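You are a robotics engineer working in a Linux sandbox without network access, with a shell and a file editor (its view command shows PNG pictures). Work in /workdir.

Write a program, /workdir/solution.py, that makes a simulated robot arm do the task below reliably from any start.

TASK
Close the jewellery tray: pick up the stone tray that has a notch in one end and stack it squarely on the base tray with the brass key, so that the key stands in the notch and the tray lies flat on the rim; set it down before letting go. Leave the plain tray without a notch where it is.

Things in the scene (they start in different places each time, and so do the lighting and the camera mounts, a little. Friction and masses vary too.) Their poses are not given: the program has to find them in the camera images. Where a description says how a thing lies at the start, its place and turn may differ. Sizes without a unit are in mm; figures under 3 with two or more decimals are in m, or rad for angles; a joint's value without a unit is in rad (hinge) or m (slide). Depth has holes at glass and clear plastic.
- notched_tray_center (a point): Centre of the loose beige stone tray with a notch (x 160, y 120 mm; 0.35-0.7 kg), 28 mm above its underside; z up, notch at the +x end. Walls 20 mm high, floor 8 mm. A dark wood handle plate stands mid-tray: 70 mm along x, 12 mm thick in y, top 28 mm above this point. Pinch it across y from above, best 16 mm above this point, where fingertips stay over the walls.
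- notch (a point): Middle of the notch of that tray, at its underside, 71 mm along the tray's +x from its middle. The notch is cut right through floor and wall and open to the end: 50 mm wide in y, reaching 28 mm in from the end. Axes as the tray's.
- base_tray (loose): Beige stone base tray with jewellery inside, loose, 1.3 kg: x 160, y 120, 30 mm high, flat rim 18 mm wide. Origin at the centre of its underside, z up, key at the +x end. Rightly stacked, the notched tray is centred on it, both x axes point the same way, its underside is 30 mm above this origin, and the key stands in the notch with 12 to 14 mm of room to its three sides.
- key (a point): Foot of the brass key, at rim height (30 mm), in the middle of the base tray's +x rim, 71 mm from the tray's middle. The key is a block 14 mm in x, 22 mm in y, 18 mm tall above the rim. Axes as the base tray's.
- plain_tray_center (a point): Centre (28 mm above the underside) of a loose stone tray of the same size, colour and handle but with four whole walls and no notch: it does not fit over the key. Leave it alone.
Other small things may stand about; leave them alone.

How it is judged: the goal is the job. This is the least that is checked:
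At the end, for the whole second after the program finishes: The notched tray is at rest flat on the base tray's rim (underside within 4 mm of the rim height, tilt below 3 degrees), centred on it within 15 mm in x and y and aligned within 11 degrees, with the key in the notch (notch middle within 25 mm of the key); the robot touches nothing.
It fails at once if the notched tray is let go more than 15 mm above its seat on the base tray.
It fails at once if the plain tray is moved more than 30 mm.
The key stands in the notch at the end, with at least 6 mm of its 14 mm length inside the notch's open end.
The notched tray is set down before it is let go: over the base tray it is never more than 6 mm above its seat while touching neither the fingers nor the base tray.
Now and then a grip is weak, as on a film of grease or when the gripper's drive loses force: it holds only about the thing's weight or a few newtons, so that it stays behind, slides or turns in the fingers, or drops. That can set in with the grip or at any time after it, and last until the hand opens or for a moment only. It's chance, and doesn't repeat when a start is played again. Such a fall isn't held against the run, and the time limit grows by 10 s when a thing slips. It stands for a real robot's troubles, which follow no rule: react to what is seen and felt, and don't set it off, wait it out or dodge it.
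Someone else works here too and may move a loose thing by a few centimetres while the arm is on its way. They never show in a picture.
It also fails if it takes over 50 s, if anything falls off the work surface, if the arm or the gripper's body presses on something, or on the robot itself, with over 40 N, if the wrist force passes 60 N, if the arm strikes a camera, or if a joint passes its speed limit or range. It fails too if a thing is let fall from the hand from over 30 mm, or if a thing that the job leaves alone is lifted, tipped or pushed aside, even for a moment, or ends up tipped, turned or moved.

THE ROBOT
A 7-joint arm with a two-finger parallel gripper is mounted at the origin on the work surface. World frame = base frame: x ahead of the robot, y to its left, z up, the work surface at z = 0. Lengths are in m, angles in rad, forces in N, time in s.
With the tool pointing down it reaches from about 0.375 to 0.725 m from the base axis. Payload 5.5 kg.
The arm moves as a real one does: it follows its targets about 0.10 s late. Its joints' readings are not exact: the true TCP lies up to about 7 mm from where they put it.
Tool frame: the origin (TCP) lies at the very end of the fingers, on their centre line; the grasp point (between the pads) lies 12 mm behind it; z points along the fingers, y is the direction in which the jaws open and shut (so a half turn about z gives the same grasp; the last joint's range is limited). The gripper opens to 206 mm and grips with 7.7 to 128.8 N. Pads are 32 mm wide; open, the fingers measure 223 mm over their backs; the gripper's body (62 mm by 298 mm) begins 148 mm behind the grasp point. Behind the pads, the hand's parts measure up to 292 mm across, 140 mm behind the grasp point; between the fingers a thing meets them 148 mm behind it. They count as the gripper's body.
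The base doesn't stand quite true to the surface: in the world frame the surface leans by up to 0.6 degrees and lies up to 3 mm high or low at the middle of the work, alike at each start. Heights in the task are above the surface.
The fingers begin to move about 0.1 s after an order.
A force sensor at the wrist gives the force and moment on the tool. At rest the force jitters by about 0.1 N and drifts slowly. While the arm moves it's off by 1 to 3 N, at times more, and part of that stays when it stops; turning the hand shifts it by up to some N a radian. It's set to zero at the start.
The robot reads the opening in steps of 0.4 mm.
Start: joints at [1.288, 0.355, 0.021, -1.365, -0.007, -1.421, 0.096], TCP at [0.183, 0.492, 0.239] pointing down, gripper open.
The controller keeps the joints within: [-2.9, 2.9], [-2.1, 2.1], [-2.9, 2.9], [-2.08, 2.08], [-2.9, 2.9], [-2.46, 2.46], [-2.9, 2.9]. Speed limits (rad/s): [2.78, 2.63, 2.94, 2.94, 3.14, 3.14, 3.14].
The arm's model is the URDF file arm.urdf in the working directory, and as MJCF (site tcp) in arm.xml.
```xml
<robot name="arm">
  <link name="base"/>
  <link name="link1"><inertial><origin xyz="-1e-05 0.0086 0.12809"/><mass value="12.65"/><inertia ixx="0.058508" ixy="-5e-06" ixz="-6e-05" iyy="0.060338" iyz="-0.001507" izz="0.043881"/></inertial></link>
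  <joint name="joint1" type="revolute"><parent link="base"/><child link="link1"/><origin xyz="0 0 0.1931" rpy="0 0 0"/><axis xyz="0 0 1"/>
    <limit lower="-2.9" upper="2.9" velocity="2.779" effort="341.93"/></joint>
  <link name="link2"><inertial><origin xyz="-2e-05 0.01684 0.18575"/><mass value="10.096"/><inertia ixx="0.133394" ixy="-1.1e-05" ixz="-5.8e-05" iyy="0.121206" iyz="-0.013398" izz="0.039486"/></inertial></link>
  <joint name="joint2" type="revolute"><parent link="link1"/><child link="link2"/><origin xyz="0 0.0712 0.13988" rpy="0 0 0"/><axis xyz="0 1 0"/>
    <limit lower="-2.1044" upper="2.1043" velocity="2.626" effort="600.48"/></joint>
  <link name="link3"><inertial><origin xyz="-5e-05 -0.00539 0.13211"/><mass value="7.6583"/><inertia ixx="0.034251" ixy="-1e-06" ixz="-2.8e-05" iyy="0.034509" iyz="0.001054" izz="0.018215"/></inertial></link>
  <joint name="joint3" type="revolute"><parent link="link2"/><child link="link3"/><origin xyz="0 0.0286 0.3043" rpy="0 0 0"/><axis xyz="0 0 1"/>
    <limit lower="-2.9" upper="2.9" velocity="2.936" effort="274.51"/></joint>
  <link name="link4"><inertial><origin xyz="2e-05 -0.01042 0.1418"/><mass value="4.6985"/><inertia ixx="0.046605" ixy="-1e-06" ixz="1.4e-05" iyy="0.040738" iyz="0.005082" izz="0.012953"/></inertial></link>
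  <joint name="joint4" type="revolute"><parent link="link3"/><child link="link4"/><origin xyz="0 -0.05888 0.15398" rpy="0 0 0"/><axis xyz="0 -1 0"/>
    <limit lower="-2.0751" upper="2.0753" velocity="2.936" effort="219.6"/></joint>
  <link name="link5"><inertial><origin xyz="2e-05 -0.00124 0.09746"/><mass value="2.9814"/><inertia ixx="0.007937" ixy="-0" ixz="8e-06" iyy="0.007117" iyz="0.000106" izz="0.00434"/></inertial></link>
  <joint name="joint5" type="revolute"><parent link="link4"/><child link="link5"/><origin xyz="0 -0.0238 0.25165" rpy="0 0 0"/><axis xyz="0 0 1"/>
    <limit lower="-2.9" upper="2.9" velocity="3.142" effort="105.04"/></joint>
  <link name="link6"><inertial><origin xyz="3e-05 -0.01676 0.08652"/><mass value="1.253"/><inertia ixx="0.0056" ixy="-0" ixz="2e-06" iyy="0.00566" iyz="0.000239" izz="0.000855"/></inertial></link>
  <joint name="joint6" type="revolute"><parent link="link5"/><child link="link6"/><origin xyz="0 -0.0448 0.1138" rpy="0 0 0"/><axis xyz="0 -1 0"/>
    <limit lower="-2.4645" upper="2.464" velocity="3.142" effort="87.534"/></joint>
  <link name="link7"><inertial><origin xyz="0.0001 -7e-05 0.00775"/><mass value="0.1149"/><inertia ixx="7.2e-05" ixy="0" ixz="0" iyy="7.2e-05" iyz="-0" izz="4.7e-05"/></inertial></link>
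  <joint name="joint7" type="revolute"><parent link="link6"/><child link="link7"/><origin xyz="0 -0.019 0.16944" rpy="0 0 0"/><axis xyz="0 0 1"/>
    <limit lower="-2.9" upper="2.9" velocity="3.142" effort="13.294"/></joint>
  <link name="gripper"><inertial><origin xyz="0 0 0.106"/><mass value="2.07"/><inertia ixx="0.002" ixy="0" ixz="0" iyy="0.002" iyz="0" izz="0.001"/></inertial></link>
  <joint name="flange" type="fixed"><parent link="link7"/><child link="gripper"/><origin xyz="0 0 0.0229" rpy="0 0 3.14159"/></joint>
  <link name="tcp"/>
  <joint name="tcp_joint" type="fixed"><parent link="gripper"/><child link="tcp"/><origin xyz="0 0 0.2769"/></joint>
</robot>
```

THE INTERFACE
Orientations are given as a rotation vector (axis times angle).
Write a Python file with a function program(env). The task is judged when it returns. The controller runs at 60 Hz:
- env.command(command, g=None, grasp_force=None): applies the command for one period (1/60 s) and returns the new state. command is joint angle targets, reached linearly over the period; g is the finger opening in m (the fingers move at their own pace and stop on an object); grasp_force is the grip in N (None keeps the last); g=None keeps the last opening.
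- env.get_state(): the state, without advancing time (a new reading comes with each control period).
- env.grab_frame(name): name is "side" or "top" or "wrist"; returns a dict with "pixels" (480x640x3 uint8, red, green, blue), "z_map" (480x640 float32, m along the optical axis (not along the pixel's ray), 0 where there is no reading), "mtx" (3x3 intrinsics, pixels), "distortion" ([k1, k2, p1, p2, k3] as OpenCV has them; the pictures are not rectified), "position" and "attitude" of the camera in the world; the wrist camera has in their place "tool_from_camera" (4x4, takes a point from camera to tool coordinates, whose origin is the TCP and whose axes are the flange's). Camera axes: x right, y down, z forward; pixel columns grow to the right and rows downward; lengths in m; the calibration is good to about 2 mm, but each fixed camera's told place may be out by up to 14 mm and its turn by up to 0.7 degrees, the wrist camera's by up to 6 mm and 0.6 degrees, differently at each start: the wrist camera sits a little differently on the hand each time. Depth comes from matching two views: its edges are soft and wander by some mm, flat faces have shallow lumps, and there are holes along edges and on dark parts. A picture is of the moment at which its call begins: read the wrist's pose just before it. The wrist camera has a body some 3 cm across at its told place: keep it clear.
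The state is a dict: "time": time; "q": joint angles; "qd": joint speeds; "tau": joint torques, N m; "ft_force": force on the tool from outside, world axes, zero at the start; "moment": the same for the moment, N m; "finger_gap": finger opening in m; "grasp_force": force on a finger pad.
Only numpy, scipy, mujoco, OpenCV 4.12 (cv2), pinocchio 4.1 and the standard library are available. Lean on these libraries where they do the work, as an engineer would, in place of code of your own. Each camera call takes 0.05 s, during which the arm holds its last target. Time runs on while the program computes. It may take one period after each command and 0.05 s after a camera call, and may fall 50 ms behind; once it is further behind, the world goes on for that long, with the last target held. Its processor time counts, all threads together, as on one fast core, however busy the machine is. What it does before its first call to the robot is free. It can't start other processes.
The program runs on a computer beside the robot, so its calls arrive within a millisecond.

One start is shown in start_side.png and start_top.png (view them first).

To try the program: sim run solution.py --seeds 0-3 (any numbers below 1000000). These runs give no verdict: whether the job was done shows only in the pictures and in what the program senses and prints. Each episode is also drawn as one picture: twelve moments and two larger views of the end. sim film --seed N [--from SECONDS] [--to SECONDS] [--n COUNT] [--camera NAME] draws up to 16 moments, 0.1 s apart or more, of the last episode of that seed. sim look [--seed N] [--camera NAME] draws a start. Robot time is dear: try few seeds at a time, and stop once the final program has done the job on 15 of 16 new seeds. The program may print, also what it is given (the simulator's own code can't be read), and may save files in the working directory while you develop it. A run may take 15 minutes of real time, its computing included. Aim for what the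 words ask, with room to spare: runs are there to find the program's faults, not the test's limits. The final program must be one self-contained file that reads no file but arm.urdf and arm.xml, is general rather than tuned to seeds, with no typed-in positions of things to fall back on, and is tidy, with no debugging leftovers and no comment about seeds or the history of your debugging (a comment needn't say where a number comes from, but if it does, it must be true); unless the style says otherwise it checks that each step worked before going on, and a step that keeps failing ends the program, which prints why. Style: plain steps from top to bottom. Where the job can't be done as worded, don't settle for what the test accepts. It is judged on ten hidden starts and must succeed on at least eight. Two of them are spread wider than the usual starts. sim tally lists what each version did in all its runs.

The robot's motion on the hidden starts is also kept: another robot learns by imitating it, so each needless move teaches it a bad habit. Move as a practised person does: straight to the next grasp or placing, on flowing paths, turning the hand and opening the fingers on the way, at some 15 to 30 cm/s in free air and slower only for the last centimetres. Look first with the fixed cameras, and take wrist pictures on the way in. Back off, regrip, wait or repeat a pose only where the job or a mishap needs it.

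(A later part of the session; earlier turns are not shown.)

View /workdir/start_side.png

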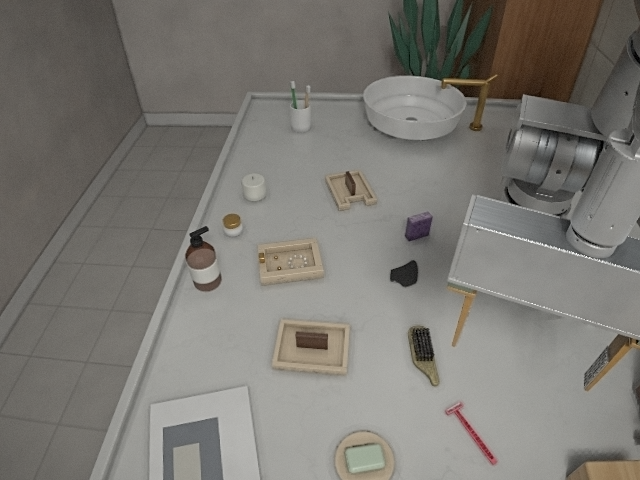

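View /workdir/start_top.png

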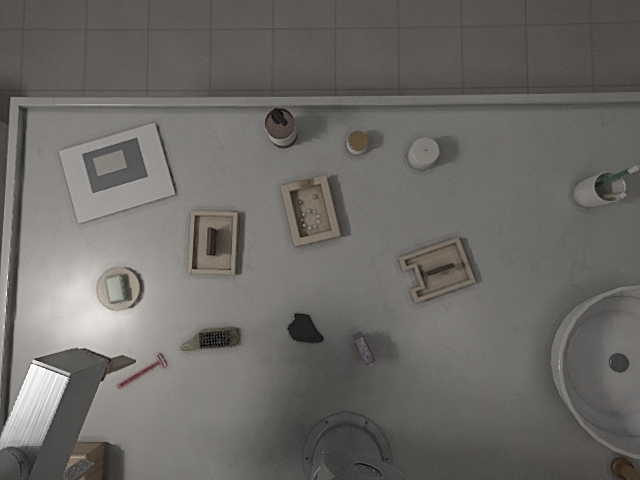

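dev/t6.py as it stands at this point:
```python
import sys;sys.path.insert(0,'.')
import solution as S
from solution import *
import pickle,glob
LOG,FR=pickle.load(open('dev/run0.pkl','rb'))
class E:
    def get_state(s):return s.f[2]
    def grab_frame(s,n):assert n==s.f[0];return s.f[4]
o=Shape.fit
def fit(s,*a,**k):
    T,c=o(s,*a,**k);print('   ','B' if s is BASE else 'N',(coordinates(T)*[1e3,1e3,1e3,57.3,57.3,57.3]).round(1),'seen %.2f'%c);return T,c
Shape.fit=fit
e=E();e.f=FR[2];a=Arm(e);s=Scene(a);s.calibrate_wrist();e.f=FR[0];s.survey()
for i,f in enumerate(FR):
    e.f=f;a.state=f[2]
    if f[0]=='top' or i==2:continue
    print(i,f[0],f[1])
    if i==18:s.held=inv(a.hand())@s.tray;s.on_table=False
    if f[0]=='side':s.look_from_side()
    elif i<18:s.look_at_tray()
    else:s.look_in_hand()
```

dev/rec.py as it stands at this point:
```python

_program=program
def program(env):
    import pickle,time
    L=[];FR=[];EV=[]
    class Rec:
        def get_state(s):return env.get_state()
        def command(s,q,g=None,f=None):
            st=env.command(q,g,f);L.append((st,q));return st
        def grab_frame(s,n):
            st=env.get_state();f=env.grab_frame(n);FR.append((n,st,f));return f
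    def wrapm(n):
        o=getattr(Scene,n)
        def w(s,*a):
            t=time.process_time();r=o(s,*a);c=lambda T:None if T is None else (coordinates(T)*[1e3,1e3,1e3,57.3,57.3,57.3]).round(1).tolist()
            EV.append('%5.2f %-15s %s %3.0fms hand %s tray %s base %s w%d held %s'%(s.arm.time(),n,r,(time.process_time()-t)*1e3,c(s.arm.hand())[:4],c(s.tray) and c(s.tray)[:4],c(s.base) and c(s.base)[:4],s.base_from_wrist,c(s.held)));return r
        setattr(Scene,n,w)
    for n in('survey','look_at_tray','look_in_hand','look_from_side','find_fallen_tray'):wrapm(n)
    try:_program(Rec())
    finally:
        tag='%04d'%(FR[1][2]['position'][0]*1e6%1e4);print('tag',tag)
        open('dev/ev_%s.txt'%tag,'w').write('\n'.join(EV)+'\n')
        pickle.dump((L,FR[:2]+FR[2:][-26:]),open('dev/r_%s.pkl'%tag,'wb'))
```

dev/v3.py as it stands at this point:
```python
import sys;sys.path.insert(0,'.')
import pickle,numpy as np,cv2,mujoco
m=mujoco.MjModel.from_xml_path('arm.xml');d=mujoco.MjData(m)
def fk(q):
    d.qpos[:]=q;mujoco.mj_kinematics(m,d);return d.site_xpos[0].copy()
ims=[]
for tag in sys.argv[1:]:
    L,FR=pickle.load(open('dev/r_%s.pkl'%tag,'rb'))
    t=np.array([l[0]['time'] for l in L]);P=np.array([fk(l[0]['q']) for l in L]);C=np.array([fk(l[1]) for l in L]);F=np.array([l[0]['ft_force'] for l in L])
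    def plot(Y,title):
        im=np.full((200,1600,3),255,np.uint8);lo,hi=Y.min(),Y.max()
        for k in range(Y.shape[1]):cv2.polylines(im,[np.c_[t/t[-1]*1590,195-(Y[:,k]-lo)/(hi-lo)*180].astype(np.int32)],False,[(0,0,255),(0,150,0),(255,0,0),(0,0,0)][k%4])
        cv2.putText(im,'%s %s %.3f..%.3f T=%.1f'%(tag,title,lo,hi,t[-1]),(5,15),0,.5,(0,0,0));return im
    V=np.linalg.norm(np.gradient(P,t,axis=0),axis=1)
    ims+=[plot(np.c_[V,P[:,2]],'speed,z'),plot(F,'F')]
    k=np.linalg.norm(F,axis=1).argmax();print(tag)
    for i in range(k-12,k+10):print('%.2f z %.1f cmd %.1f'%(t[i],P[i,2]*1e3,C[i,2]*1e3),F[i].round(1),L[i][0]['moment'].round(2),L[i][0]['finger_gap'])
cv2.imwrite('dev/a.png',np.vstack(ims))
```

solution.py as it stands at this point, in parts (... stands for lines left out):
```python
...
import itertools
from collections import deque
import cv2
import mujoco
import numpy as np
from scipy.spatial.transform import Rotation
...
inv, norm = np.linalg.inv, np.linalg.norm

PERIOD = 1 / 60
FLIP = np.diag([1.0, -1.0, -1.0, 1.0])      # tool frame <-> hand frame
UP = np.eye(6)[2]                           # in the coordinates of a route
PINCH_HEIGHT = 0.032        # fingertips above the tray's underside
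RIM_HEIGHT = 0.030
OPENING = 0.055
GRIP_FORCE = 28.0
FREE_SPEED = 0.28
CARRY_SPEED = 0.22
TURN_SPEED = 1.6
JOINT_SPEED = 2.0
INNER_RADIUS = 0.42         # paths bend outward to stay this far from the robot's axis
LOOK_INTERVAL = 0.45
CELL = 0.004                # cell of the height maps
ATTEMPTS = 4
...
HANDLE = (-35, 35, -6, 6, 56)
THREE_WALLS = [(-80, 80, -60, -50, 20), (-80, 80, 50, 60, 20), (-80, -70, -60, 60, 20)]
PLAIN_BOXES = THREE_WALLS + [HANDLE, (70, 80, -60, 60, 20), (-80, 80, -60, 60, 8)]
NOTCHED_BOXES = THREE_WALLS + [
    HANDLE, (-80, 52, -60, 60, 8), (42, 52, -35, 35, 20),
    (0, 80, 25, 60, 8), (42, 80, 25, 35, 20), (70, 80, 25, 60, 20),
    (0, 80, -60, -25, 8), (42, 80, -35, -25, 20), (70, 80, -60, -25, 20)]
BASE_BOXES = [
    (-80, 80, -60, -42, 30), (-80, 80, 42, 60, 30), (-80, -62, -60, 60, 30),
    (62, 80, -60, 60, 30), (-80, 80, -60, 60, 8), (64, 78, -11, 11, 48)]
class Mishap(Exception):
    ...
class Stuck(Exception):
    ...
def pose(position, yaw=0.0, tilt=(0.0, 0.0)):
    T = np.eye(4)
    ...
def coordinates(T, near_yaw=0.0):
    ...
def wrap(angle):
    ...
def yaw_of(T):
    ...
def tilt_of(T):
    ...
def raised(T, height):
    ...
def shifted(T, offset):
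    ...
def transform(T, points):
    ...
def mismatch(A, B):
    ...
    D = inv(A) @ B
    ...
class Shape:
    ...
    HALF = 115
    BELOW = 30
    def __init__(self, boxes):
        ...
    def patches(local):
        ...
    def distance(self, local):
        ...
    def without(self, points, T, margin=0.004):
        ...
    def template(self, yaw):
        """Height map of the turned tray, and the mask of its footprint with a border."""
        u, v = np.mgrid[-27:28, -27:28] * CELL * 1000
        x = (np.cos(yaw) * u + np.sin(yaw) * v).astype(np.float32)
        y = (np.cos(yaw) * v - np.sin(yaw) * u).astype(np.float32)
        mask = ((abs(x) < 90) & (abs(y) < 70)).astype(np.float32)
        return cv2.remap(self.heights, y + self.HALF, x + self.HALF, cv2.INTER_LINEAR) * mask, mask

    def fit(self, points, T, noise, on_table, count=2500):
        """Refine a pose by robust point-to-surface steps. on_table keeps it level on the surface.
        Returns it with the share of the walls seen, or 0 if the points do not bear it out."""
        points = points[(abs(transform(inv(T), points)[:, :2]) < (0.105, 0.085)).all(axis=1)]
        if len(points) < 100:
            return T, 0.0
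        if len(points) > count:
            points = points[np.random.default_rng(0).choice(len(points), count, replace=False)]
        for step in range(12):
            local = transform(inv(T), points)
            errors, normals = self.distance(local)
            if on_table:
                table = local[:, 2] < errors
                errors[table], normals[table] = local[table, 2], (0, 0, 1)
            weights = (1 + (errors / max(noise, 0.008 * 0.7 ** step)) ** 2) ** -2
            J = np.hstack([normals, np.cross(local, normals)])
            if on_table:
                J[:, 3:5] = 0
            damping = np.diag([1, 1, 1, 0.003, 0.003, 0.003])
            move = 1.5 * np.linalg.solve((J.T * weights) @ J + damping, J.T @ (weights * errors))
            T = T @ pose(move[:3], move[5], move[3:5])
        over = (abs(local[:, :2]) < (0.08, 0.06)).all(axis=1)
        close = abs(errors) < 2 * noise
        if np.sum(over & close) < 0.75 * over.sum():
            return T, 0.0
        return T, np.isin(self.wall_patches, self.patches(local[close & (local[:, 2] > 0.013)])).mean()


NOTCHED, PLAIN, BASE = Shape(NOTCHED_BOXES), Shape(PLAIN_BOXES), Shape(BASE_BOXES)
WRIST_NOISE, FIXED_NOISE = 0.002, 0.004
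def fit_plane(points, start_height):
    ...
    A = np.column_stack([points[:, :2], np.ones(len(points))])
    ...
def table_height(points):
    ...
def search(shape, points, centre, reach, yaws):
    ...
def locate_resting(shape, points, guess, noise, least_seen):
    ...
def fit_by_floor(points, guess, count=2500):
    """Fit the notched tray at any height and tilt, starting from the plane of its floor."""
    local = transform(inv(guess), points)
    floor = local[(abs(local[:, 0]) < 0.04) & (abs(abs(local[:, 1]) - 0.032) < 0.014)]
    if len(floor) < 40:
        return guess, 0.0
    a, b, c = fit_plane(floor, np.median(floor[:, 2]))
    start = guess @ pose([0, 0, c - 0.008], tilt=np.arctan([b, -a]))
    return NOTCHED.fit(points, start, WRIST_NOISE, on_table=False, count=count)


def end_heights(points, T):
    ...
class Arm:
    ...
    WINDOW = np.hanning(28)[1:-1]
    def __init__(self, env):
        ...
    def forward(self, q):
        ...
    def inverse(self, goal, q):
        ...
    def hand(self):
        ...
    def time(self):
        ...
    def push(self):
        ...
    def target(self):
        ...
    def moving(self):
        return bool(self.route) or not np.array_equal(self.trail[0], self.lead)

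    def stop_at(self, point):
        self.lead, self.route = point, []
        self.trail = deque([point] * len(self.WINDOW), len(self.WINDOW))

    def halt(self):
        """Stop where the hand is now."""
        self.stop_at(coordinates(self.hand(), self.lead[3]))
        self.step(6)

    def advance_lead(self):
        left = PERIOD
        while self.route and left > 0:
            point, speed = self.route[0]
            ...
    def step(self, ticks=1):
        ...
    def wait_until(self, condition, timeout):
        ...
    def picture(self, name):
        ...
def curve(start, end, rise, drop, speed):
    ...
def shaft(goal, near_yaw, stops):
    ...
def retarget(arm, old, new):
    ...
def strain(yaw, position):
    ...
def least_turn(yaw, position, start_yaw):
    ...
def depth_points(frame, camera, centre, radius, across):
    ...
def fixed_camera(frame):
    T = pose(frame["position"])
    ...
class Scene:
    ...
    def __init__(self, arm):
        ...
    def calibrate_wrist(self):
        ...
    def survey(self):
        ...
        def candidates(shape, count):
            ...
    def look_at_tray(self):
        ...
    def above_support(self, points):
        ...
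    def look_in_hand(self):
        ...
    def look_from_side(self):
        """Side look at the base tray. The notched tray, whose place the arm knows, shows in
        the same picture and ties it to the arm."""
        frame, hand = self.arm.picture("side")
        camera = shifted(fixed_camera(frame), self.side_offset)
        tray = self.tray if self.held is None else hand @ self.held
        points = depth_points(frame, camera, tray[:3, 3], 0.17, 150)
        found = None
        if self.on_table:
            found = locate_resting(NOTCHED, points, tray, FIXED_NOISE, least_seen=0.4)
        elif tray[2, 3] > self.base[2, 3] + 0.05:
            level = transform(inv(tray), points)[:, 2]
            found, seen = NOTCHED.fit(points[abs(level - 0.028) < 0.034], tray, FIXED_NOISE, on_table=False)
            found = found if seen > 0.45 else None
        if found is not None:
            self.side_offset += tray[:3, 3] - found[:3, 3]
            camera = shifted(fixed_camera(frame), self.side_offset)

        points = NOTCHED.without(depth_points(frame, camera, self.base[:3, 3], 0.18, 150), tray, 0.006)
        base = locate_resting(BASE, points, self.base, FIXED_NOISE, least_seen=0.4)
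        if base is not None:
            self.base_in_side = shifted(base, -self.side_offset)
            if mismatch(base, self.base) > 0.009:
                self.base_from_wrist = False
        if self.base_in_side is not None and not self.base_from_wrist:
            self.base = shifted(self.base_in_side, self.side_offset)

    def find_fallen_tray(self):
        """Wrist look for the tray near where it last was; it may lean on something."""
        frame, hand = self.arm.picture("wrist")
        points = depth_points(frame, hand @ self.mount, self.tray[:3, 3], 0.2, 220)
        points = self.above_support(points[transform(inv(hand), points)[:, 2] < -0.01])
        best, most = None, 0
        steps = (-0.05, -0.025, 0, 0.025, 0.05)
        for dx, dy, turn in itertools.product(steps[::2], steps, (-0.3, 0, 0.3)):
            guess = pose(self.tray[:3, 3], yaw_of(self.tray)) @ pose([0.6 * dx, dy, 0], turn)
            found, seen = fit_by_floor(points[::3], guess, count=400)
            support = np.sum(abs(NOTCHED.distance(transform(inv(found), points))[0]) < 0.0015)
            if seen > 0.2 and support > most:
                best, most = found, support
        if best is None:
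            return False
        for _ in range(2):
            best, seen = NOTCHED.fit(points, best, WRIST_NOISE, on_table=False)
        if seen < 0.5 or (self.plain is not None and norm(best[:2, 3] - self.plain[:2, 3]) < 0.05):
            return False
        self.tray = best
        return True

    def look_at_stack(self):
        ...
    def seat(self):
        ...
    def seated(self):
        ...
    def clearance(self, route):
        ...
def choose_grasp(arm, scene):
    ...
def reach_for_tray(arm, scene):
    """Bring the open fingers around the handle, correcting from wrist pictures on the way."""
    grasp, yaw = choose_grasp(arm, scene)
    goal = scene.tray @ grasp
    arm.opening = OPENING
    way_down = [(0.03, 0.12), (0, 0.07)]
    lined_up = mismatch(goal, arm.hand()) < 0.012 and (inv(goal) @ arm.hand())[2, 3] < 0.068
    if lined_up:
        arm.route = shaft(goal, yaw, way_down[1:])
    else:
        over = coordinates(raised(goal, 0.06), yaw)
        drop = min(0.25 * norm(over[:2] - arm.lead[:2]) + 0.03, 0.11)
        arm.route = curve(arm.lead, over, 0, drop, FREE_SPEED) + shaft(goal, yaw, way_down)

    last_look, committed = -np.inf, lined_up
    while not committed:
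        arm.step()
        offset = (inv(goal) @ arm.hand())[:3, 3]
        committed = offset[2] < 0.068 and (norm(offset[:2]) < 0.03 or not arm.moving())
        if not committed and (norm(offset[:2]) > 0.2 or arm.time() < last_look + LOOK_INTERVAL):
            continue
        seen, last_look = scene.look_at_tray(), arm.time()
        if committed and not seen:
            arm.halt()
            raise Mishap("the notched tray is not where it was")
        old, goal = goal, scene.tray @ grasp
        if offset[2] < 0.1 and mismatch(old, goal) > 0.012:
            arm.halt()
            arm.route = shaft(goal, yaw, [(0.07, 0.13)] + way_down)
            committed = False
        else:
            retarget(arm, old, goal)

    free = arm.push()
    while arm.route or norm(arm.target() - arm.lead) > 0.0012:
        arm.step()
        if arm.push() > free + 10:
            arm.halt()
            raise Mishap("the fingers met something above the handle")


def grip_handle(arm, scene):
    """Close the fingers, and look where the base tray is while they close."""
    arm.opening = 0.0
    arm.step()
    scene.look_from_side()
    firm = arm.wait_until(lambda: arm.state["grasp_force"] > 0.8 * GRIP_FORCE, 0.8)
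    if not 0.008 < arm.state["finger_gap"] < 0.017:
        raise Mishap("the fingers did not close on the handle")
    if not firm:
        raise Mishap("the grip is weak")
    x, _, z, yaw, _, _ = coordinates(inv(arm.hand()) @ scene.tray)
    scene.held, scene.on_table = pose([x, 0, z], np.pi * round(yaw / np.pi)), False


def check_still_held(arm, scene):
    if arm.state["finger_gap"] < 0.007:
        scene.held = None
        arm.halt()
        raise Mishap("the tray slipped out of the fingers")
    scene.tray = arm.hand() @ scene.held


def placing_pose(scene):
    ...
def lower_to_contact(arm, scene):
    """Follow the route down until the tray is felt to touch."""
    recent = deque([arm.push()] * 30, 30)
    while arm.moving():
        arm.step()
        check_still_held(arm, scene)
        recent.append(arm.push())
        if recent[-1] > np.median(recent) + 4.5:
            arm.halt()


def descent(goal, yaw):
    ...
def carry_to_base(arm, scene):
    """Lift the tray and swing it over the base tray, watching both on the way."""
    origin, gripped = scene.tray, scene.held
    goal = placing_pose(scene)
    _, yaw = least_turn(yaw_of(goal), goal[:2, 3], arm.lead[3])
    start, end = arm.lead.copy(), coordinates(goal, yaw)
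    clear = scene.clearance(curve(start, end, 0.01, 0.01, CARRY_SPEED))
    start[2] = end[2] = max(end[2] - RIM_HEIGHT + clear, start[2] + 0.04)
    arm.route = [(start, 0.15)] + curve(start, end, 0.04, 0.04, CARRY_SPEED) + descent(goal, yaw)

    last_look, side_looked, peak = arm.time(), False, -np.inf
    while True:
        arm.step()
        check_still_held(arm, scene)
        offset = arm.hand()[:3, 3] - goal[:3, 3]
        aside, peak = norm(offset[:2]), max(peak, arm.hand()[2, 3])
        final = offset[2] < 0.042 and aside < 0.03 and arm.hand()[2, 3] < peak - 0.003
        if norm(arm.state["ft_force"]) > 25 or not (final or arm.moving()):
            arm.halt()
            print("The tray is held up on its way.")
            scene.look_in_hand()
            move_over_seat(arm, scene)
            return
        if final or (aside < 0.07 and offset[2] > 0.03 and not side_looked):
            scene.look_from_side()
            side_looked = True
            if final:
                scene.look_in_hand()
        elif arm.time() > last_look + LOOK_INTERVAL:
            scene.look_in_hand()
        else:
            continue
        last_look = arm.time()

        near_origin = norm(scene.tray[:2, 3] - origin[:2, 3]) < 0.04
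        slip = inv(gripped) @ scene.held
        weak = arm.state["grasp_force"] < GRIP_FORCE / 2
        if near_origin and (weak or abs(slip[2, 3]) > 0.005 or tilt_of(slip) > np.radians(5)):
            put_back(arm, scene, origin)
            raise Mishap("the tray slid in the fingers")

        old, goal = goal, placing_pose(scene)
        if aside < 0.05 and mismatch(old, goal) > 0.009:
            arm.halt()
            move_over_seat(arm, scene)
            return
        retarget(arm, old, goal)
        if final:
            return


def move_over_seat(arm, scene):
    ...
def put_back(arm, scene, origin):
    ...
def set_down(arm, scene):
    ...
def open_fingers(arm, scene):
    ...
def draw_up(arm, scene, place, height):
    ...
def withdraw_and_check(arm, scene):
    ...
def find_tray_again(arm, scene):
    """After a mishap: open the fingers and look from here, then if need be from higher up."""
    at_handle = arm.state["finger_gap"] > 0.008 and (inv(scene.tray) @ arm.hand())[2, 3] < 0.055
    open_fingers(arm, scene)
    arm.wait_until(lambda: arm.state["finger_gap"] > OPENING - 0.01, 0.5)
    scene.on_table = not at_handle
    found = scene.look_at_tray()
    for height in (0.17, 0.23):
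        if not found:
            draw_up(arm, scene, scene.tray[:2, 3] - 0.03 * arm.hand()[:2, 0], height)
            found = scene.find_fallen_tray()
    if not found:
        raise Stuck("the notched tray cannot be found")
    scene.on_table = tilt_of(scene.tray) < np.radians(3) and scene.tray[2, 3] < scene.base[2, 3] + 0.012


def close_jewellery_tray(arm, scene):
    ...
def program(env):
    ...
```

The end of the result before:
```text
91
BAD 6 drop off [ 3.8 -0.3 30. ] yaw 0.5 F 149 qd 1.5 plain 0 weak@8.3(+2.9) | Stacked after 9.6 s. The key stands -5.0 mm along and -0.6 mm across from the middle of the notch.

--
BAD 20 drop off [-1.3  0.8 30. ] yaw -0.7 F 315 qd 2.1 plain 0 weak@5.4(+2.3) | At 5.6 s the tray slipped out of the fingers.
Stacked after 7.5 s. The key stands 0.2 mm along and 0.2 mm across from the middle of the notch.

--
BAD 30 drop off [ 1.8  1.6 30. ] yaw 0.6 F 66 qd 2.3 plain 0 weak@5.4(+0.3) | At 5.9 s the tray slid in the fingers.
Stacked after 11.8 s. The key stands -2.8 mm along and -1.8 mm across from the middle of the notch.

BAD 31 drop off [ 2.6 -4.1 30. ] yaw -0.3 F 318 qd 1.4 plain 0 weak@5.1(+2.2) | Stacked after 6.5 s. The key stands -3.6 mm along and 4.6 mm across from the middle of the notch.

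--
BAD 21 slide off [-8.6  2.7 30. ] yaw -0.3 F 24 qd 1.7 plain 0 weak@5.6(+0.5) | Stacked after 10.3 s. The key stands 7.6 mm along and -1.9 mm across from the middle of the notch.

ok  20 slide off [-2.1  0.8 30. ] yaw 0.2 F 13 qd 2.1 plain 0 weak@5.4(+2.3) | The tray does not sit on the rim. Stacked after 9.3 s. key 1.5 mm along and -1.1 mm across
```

```bash
cd /workdir; python3 - <<'E'
s=open('solution.py').read()
def rep(a,b):
    global s
    assert s.count(a)==1,a
    s=s.replace(a,b)
rep('''    def fit(self, points, T, noise, on_table, count=2500):
        """Refine a pose by robust point-to-surface steps. on_table keeps it level on the surface.
''','''    def fit(self, points, T, noise, on_table=False, may_turn=True, count=2500):
        """Refine a pose by robust point-to-surface steps. on_table keeps it level on the surface.
''')
rep('''            if on_table:
                J[:, 3:5] = 0
''','''            J[:, 3:] *= np.array([not on_table, not on_table, True]) & may_turn
''')
rep('''tray, FIXED_NOISE, on_table=False)
            found = found if seen > 0.45''','''tray, FIXED_NOISE, may_turn=False)
            found = found if seen > 0.35''')
s=s.replace(', on_table=False, count=count',', count=count').replace('WRIST_NOISE, on_table=False)','WRIST_NOISE)')
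rep('''    def halt(self):
        """Stop where the hand is now."""
        self.stop_at(coordinates(self.hand(), self.lead[3]))
''','''    def halt(self, recoil=0.0):
        """Stop where the hand is now, or by recoil above it."""
        self.stop_at(coordinates(self.hand(), self.lead[3]) + recoil * UP)
''')
rep('''            arm.halt()
            raise Mishap("the fingers met''','''            arm.halt(recoil=0.008)
            raise Mishap("the fingers met''')
rep('''    if arm.state["finger_gap"] < 0.007:
        scene.held = None
        arm.halt()
''','''    if arm.state["finger_gap"] < HELD_GAP:
        arm.halt(recoil=0.01)
''')
rep('GRIP_FORCE = 28.0','HELD_GAP = 0.0105           # fingers closer than this have lost the 12 mm handle\nGRIP_FORCE = 28.0')
rep('if not 0.008 < arm','if not HELD_GAP < arm');rep('["finger_gap"] > 0.008 and','["finger_gap"] > HELD_GAP and')
rep('''            arm.halt()
            print("The tray is held''','''            arm.halt(recoil=0.004)
            print("The tray is held''')
rep('''        if recent[-1] > np.median(recent) + 4.5:
            arm.halt()
''','''        rise = recent[-1] - np.median(recent)
        if rise > 4.5:
            arm.halt(recoil=0.001 * (rise > 12))
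''')
rep('final = offset[2] < 0.042','final = offset[2] < 0.046')
rep('''        last_look = arm.time()

        near_origin''','''        last_look = arm.time()

        near_origin''')
open('solution.py','w').write(s)
E
export OMP_NUM_THREADS=1 OPENBLAS_NUM_THREADS=1; python3 dev/t6.py | grep -A2 "side carry\|side over";  python3 dev/fake.py drop,slide 0 48 > dev/f.txt; grep -c ^ok dev/f.txt; grep -E -A3 "^BAD" dev/f.txt | grep -v ^ok| cut -c1-250; grep -E "^ok.*(At.*At|not s|held)" dev/f.txt
```

```bash
cd /workdir; rm dev/ev_* dev/r_*; sed -i "s/'find_fallen_tray')/'find_fallen_tray','look_at_stack','clearance')/" dev/rec.py; cat solution.py dev/rec.py > dev/try.py; sim run dev/try.py --seeds 0,3,4,5
```

```text
19 side carry
    B [628.1  10.1   3.2  97.4   0.    0. ] seen 1.00
20 wrist carry
--
21 side carry
    N [ 5.585e+02 -2.093e+02  8.650e+01 -4.170e+01 -7.000e-01 -3.000e-01] seen 0.62
    B [628.7  10.1   3.7  97.4   0.    0. ] seen 1.00
--
23 side carry
    N [ 5.956e+02 -1.041e+02  8.850e+01  1.520e+01 -2.000e-01 -1.000e+00] seen 0.81
    B [633.3   6.3   5.7  98.3   0.    0. ] seen 1.00
--
25 side carry
    N [ 6.285e+02 -1.380e+01  9.390e+01  7.240e+01  4.000e-01 -7.000e-01] seen 0.81
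    B [631.7   9.    2.8  96.4   0.    0. ] seen 0.68
--
28 side over
    N [ 6.374e+02  2.980e+01  8.630e+01  9.780e+01  6.000e-01 -3.000e-01] seen 0.90
    B [629.6   8.3   3.9  97.5   0.    0. ] seen 0.46
92
BAD 6 drop off [ 3.5 -0.4 30. ] yaw 0.5 F 190 qd 1.5 plain 0 weak@8.3(+2.9) | At 8.5 s the tray slipped out of the fingers.
Stacked after 10.4 s. The key stands -5.0 mm along and 0.5 mm across from the middle of the notch.

--
BAD 30 drop off [ 0.4  1.9 30. ] yaw 0.1 F 66 qd 2.3 plain 0 weak@5.4(+0.3) | At 5.9 s the tray slid in the fingers.
Stacked after 11.8 s. The key stands -2.1 mm along and -2.0 mm across from the middle of the notch.

--
BAD 20 slide off [-0.7  0.5 30. ] yaw -0.6 F 104 qd 2.1 plain 0 weak@5.4(+2.3) | At 5.6 s the tray slipped out of the fingers.
Stacked after 7.5 s. The key stands -0.1 mm along and 0.7 mm across from the middle of the notch.

BAD 21 slide off [-9.2  2.4 30. ] yaw 0.1 F 24 qd 1.7 plain 0 weak@5.6(+0.5) | At 10.2 s the tray is not square on the rim with the key in its notch.
At 15.8 s the tray is not square on the rim with the key in its notch.
At 21.4 s the tray is not square on the rim with the key in its notch.
At 27.0 s the tray is not square on the rim with the key in its notch.
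ok  6 slide off [ 0.5  0.2 30. ] yaw 0.2 F 31 qd 1.5 plain 0 weak@8.3(+2.9) | The tray does not sit on the rim. Stacked after 12.1 s. key -2.0 mm along and -0.5 mm across 
ok  37 slide off [-0.2 -0.4 30. ] yaw 0.5 F 9 qd 0.7 plain 0 weak@6.3(+1.7) | The tray does not sit on the rim. Stacked after 9.9 s. key -1.3 mm along and 0.4 mm across
```

```text
seed 0: ran (10.17 s, 0.07 s of it while the program computed)
  peaks (forces smoothed over 0.04 s; joint_speed as a share of its limit): {'wrist_N': 7.42, 'joint_speed': 0.49}
  printed:
    Stacked after 8.8 s. The key stands -3.9 mm along and -0.2 mm across from the middle of the notch.
    tag 9962
seed 3: ran (11.46 s, 0.11 s of it while the program computed)
  peaks (forces smoothed over 0.04 s; joint_speed as a share of its limit): {'wrist_N': 6.41, 'joint_speed': 0.75}; upsets: ['notched_tray was moved 25 mm at 2.9 s']
  printed:
    Stacked after 10.1 s. The key stands 1.9 mm along and -0.4 mm across from the middle of the notch.
    tag 3236
seed 4: ran (11.49 s, 0.11 s of it while the program computed)
  peaks (forces smoothed over 0.04 s; joint_speed as a share of its limit): {'wrist_N': 15.72, 'joint_speed': 0.24}
  printed:
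    Stacked after 10.1 s. The key stands -2.2 mm along and -1.5 mm across from the middle of the notch.
    tag 5923
seed 5: ran (9.16 s, 0.07 s of it while the program computed)
  peaks (forces smoothed over 0.04 s; joint_speed as a share of its limit): {'wrist_N': 6.05, 'joint_speed': 0.79}
  printed:
    Stacked after 7.8 s. The key stands -4.4 mm along and -0.7 mm across from the middle of the notch.
    tag 7615
seed 0 drawn, picture: /workdir/pics/film_15_0.png
seed 3 drawn, picture: /workdir/pics/film_15_3.png
seed 4 drawn, picture: /workdir/pics/film_15_4.png
seed 5 drawn, picture: /workdir/pics/film_15_5.png
4 run
```

```bash
cd /workdir; cat > dev/v4.py <<'E'
import sys;sys.path.insert(0,'.')
from solution import *
import pickle,glob
ims=[]
for tag in sys.argv[1:]:
    L,FR=pickle.load(open('dev/r_%s.pkl'%tag,'rb'))
    class E:
        def get_state(s):return s.f[1]
        def grab_frame(s,n):return s.f[2]
    e=E();e.f=FR[0];a=Arm(e);s=Scene(a);s.calibrate_wrist();e.f=FR[-1];a.state=e.f[1]
    import ast;l=open('dev/ev_%s.txt'%tag).read().strip().split('\n')[-1];c=ast.literal_eval(l.split('tray ')[1].split(' base')[0]);T=pose(np.array(c[:3])/1e3,c[3]/57.3)
    P=transform(inv(T),depth_points(e.f[2],a.hand()@s.mount,T[:3,3],.14,400));im=np.zeros((800,440,3),np.uint8)
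    col=cv2.applyColorMap(np.clip((P[:,2]+.03)/.06*255,0,255).astype(np.uint8),cv2.COLORMAP_TURBO)[:,0]
    for p,k in zip(P,col):
        if abs(p[1])<.04 and p[0]>.03 and p[2]<.03:cv2.circle(im,(int(220+p[1]*6000),int((.1-p[0])*6000)),2,k.tolist(),-1)
        if abs(p[1])<.007 and .02<p[0]<.1:cv2.circle(im,(int((p[0]-.028)*6000),int(650-p[2]*6000)),1,(255,255,255),-1)
    cv2.rectangle(im,(220-66,132),(220+66,216),(255,255,255));cv2.rectangle(im,(216,650-108),(300,650),(0,255,0))
    ims.append(np.vstack([cv2.resize(e.f[2]['pixels'][110:330,210:430,::-1],None,fx=2,fy=2),im]))
cv2.imwrite('dev/a.png',np.hstack(ims))
E
python3 dev/v4.py 9962 3236 5923 7615; for t in 3236 7615 5923; do cut -c1-200 dev/ev_$t.txt | sed 's/\[(array.*//'; echo; done
```

View /workdir/dev/a.png

```text
 0.05 survey          None 288ms hand [183.2, 491.6, 238.1, 69.6] tray [613.1, -297.6, -0.0, -123.6] base [592.3, 9.4, -0.3, 76.2] w0 held None
 0.21 look_from_side  None  52ms hand [183.2, 491.5, 238.1, 69.6] tray [613.1, -297.6, -0.0, -123.6] base [591.1, 10.4, -7.0, 73.5] w0 held None
 3.11 look_at_tray    False  36ms hand [537.3, -121.8, 190.0, 59.2] tray [613.1, -297.6, -0.0, -123.6] base [591.1, 10.4, -7.0, 73.5] w0 held None
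 3.58 look_at_tray    True  29ms hand [588.7, -235.7, 159.3, 57.3] tray [601.0, -273.6, 10.0, -124.6] base [591.1, 10.4, -7.0, 73.5] w0 held None
 4.04 look_at_tray    True  36ms hand [602.0, -277.9, 120.5, 55.7] tray [601.1, -273.3, 9.7, -124.3] base [591.1, 10.4, -7.0, 73.5] w0 held None
 4.24 look_at_tray    True  46ms hand [599.1, -271.8, 108.4, 55.5] tray [601.1, -273.0, 9.7, -124.7] base [591.1, 10.4, -7.0, 73.5] w0 held None
 4.94 look_from_side  None  64ms hand [601.2, -272.2, 44.3, 55.4] tray [601.1, -273.0, 9.7, -124.7] base [594.1, 12.0, 3.0, 73.9] w0 held None
 5.22 clearance       0.062   1ms hand [600.9, -272.8, 41.2, 55.4] tray [601.1, -273.0, 9.7, -124.7] base [594.1, 12.0, 3.0, 73.9] w0 held [-0.1, 0.0, -31.5, -180.0, 0.0, 0.0]
 5.71 look_in_hand    None  56ms hand [598.7, -271.9, 64.3, 55.3] tray [598.4, -271.3, 33.0, -124.5] base [594.1, 12.0, 3.0, 73.9] w0 held [0.4, 0.3, -31.3, -179.9, 0.0, 0.6]
 6.19 look_in_hand    None  40ms hand [603.7, -233.6, 121.7, 29.4] tray [603.7, -233.2, 90.3, -150.6] base [594.1, 10.9, 8.0, 74.1] w1 held [0.1, 0.6, -31.3, -180.0, 0.1, 0.6]
 6.67 look_in_hand    None  51ms hand [597.2, -154.4, 133.0, -15.2] tray [597.5, -154.1, 101.7, 164.8] base [594.8, 13.8, 8.9, 74.4] w1 held [0.1, 0.4, -31.3, 180.0, 0.1, 0.7]
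 7.16 look_in_hand    None  58ms hand [596.5, -73.3, 131.7, -59.5] tray [596.6, -72.9, 100.4, 120.7] base [594.8, 13.8, 8.9, 74.4] w1 held [-0.3, 0.3, -31.3, -179.8, 0.1, 0.7]
 7.28 look_from_side  None  42ms hand [597.2, -51.4, 129.6, -69.9] tray [597.3, -54.0, 98.6, 111.6] base [594.8, 13.8, 8.9, 74.4] w1 held [-0.3, 0.3, -31.3, -179.8, 0.1, 0.7]
 7.66 look_from_side  None  53ms hand [596.7, 2.7, 114.9, -101.5] tray [597.3, 1.2, 84.6, 79.6] base [594.8, 13.8, 8.9, 74.4] w1 held [-0.3, 0.3, -31.3, -179.8, 0.1, 0.7]
 7.72 look_in_hand    None  34ms hand [597.2, 8.3, 110.7, -104.1] tray [597.6, 8.1, 79.4, 76.2] base [594.8, 13.8, 8.9, 74.4] w1 held [0.2, 0.2, -31.3, -179.7, 0.1, 0.6]
 8.91 look_in_hand    None  28ms hand [594.8, 14.1, 70.5, -105.9] tray [594.9, 13.7, 39.2, 74.2] base [594.8, 13.8, 8.9, 74.4] w1 held [0.4, 0.2, -31.3, -179.9, 0.4, 0.4]
10.11 look_at_stack   [ 0.0019029  -0.00039676]  40ms hand [607.0, 46.4, 148.9, -105.8] tray [596.2, 13.6, 38.3, 74.5] base [594.8, 13.8, 8.9, 74.4] w1 held None

 0.05 survey          None 226ms hand [183.2, 491.6, 238.1, 69.6] tray [443.0, 218.2, 0.0, 25.8] base [597.9, -38.1, 0.4, 166.5] w0 held None
 0.17 look_from_side  None  73ms hand [183.2, 491.6, 238.1, 69.6] tray [443.0, 218.2, 0.0, 25.8] base [599.4, -34.8, -1.0, 168.1] w0 held None
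 1.19 look_at_tray    True  31ms hand [308.3, 357.6, 215.4, 48.4] tray [445.9, 216.3, 0.9, 26.0] base [599.4, -34.8, -1.0, 168.1] w0 held None
 1.66 look_at_tray    True  31ms hand [397.2, 266.3, 185.9, 33.9] tray [447.4, 216.7, 1.2, 25.7] base [599.4, -34.8, -1.0, 168.1] w0 held None
 2.14 look_at_tray    True  30ms hand [445.4, 216.6, 115.3, 25.7] tray [447.0, 217.2, 1.3, 25.7] base [599.4, -34.8, -1.0, 168.1] w0 held None
 2.26 look_at_tray    True  47ms hand [446.8, 215.1, 98.6, 25.4] tray [447.1, 217.1, 1.4, 26.1] base [599.4, -34.8, -1.0, 168.1] w0 held None
 2.94 look_from_side  None  66ms hand [446.9, 217.0, 36.4, 26.0] tray [447.1, 217.1, 1.4, 26.1] base [604.5, -35.2, 1.7, 166.8] w0 held None
 3.23 clearance       0.062   4ms hand [446.7, 216.8, 33.0, 26.1] tray [447.1, 217.1, 1.4, 26.1] base [604.5, -35.2, 1.7, 166.8] w0 held [0.5, 0.0, -31.6, 0.0, 0.0, 0.0]
 3.71 look_in_hand    None  49ms hand [444.5, 216.1, 56.9, 26.2] tray [443.2, 215.9, 25.3, 26.2] base [604.5, -35.2, 1.7, 166.8] w0 held [-1.0, 0.4, -31.6, -0.0, 0.0, -0.2]
 4.19 look_in_hand    None  53ms hand [469.5, 182.9, 117.1, 47.5] tray [468.9, 182.4, 85.5, 47.3] base [604.5, -35.2, 1.7, 166.8] w0 held [-0.9, 0.1, -31.6, -0.2, 0.0, -0.3]
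 4.67 look_in_hand    None  47ms hand [520.2, 103.9, 127.9, 91.7] tray [520.2, 103.2, 96.3, 91.7] base [604.5, -35.2, 1.7, 166.8] w0 held [-0.8, 0.3, -31.6, -0.1, -0.0, -0.3]
 5.16 look_in_hand    None  57ms hand [570.6, 24.7, 123.5, 135.9] tray [571.4, 24.2, 92.0, 136.0] base [604.5, -35.2, 1.7, 166.8] w0 held [-0.8, 0.1, -31.6, 0.1, 0.0, -0.2]
 5.24 look_from_side  None  34ms hand [579.5, 9.0, 121.2, 143.8] tray [578.5, 11.9, 90.1, 142.7] base [604.9, -39.3, 1.2, 167.4] w0 held [-0.8, 0.1, -31.6, 0.1, 0.0, -0.2]
 5.53 look_from_side  None  55ms hand [600.9, -30.3, 107.1, 162.6] tray [601.3, -28.1, 76.6, 162.1] base [601.8, -39.6, 1.4, 167.6] w0 held [-0.8, 0.1, -31.6, 0.1, 0.0, -0.2]
 5.59 look_in_hand    None  29ms hand [604.9, -38.9, 102.2, 165.0] tray [605.9, -39.6, 70.6, 165.0] base [601.8, -39.6, 1.4, 167.6] w0 held [-0.9, 0.2, -31.6, -0.0, 0.0, -0.3]
 6.67 look_in_hand    None  28ms hand [601.2, -39.0, 64.9, 167.6] tray [602.2, -39.4, 33.3, 167.6] base [601.8, -39.6, 1.4, 167.6] w0 held [-1.0, 0.2, -31.6, -0.0, 0.2, -0.1]
 7.81 look_at_stack   [-0.0043577  -0.00071185]  53ms hand [604.3, -39.6, 142.0, 167.7] tray [602.8, -40.4, 32.0, 167.1] base [601.8, -39.6, 1.4, 167.6] w0 held None

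 0.05 survey          None 245ms hand [183.2, 491.6, 238.1, 69.6] tray [601.3, -310.7, 0.1, -129.3] base [655.8, 71.6, -0.0, -130.9] w0 held None
 0.21 look_from_side  None  72ms hand [183.2, 491.6, 238.1, 69.6] tray [601.3, -310.7, 0.1, -129.3] base [649.1, 68.8, -1.5, -130.9] w0 held None
 3.12 look_at_tray    False  36ms hand [532.2, -129.8, 190.9, 54.9] tray [601.3, -310.7, 0.1, -129.3] base [649.1, 68.8, -1.5, -130.9] w0 held None
 3.59 look_at_tray    True  40ms hand [579.4, -245.8, 160.9, 52.2] tray [611.6, -320.3, 3.5, -128.8] base [649.1, 68.8, -1.5, -130.9] w0 held None
 4.06 look_at_tray    True  34ms hand [608.7, -313.0, 115.7, 51.2] tray [611.6, -320.4, 3.0, -128.8] base [649.1, 68.8, -1.5, -130.9] w0 held None
 4.19 look_at_tray    True  32ms hand [612.3, -318.0, 100.5, 51.3] tray [611.5, -319.6, 2.9, -128.8] base [649.1, 68.8, -1.5, -130.9] w0 held None
 4.89 look_from_side  None  51ms hand [610.8, -320.2, 37.5, 51.2] tray [611.5, -319.6, 2.9, -128.8] base [660.0, 60.9, 2.0, -130.6] w0 held None
 5.17 clearance       0.062   3ms hand [610.6, -320.2, 34.5, 51.1] tray [611.5, -319.6, 2.9, -128.8] base [660.0, 60.9, 2.0, -130.6] w0 held [1.0, 0.0, -31.6, -180.0, 0.0, 0.0]
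 5.66 look_in_hand    None  39ms hand [609.1, -317.6, 57.2, 51.1] tray [609.2, -316.9, 25.7, -128.8] base [660.0, 60.9, 2.0, -130.6] w0 held [0.6, 0.2, -31.5, -179.9, -0.2, 0.5]
 6.14 look_in_hand    None  50ms hand [620.6, -271.1, 118.0, 50.9] tray [621.1, -270.5, 86.5, -128.8] base [660.0, 60.9, 2.0, -130.6] w0 held [0.7, 0.2, -31.5, -179.7, -0.2, 0.6]
 6.62 look_in_hand    None  56ms hand [629.1, -163.5, 126.1, 50.3] tray [629.3, -163.0, 94.6, -129.5] base [663.7, 59.2, 0.2, -129.6] w1 held [0.7, 0.1, -31.5, -179.8, -0.2, 0.6]
 7.11 look_in_hand    None  61ms hand [643.4, -60.6, 125.5, 50.5] tray [643.7, -59.9, 94.0, -129.1] base [664.1, 60.2, 0.5, -129.5] w1 held [0.8, 0.1, -31.5, -179.6, -0.2, 0.6]
 7.38 look_from_side  None  59ms hand [651.1, -3.4, 120.1, 50.4] tray [651.0, -6.2, 89.2, -129.2] base [664.1, 60.2, 0.5, -129.5] w1 held [0.8, 0.1, -31.5, -179.6, -0.2, 0.6]
 7.67 look_from_side  None  59ms hand [661.3, 47.9, 105.9, 50.3] tray [661.3, 46.5, 75.7, -129.3] base [664.1, 60.2, 0.5, -129.5] w1 held [0.8, 0.1, -31.5, -179.6, -0.2, 0.6]
 7.74 look_in_hand    None  31ms hand [663.2, 55.1, 100.3, 50.3] tray [663.7, 55.8, 68.8, -129.6] base [664.1, 60.2, 0.5, -129.5] w1 held [0.9, 0.1, -31.4, -179.9, -0.2, 0.6]
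 8.94 look_in_hand    None  17ms hand [663.7, 59.7, 62.4, 50.5] tray [664.5, 60.7, 30.9, -129.1] base [664.1, 60.2, 0.5, -129.5] w1 held [1.2, 0.0, -31.5, -179.7, -0.3, 0.3]
10.14 look_at_stack   [-0.00223008 -0.00145101]  55ms hand [643.8, 31.5, 142.7, 50.4] tray [664.5, 59.9, 31.1, -129.1] base [664.1, 60.2, 0.5, -129.5] w1 held None
```

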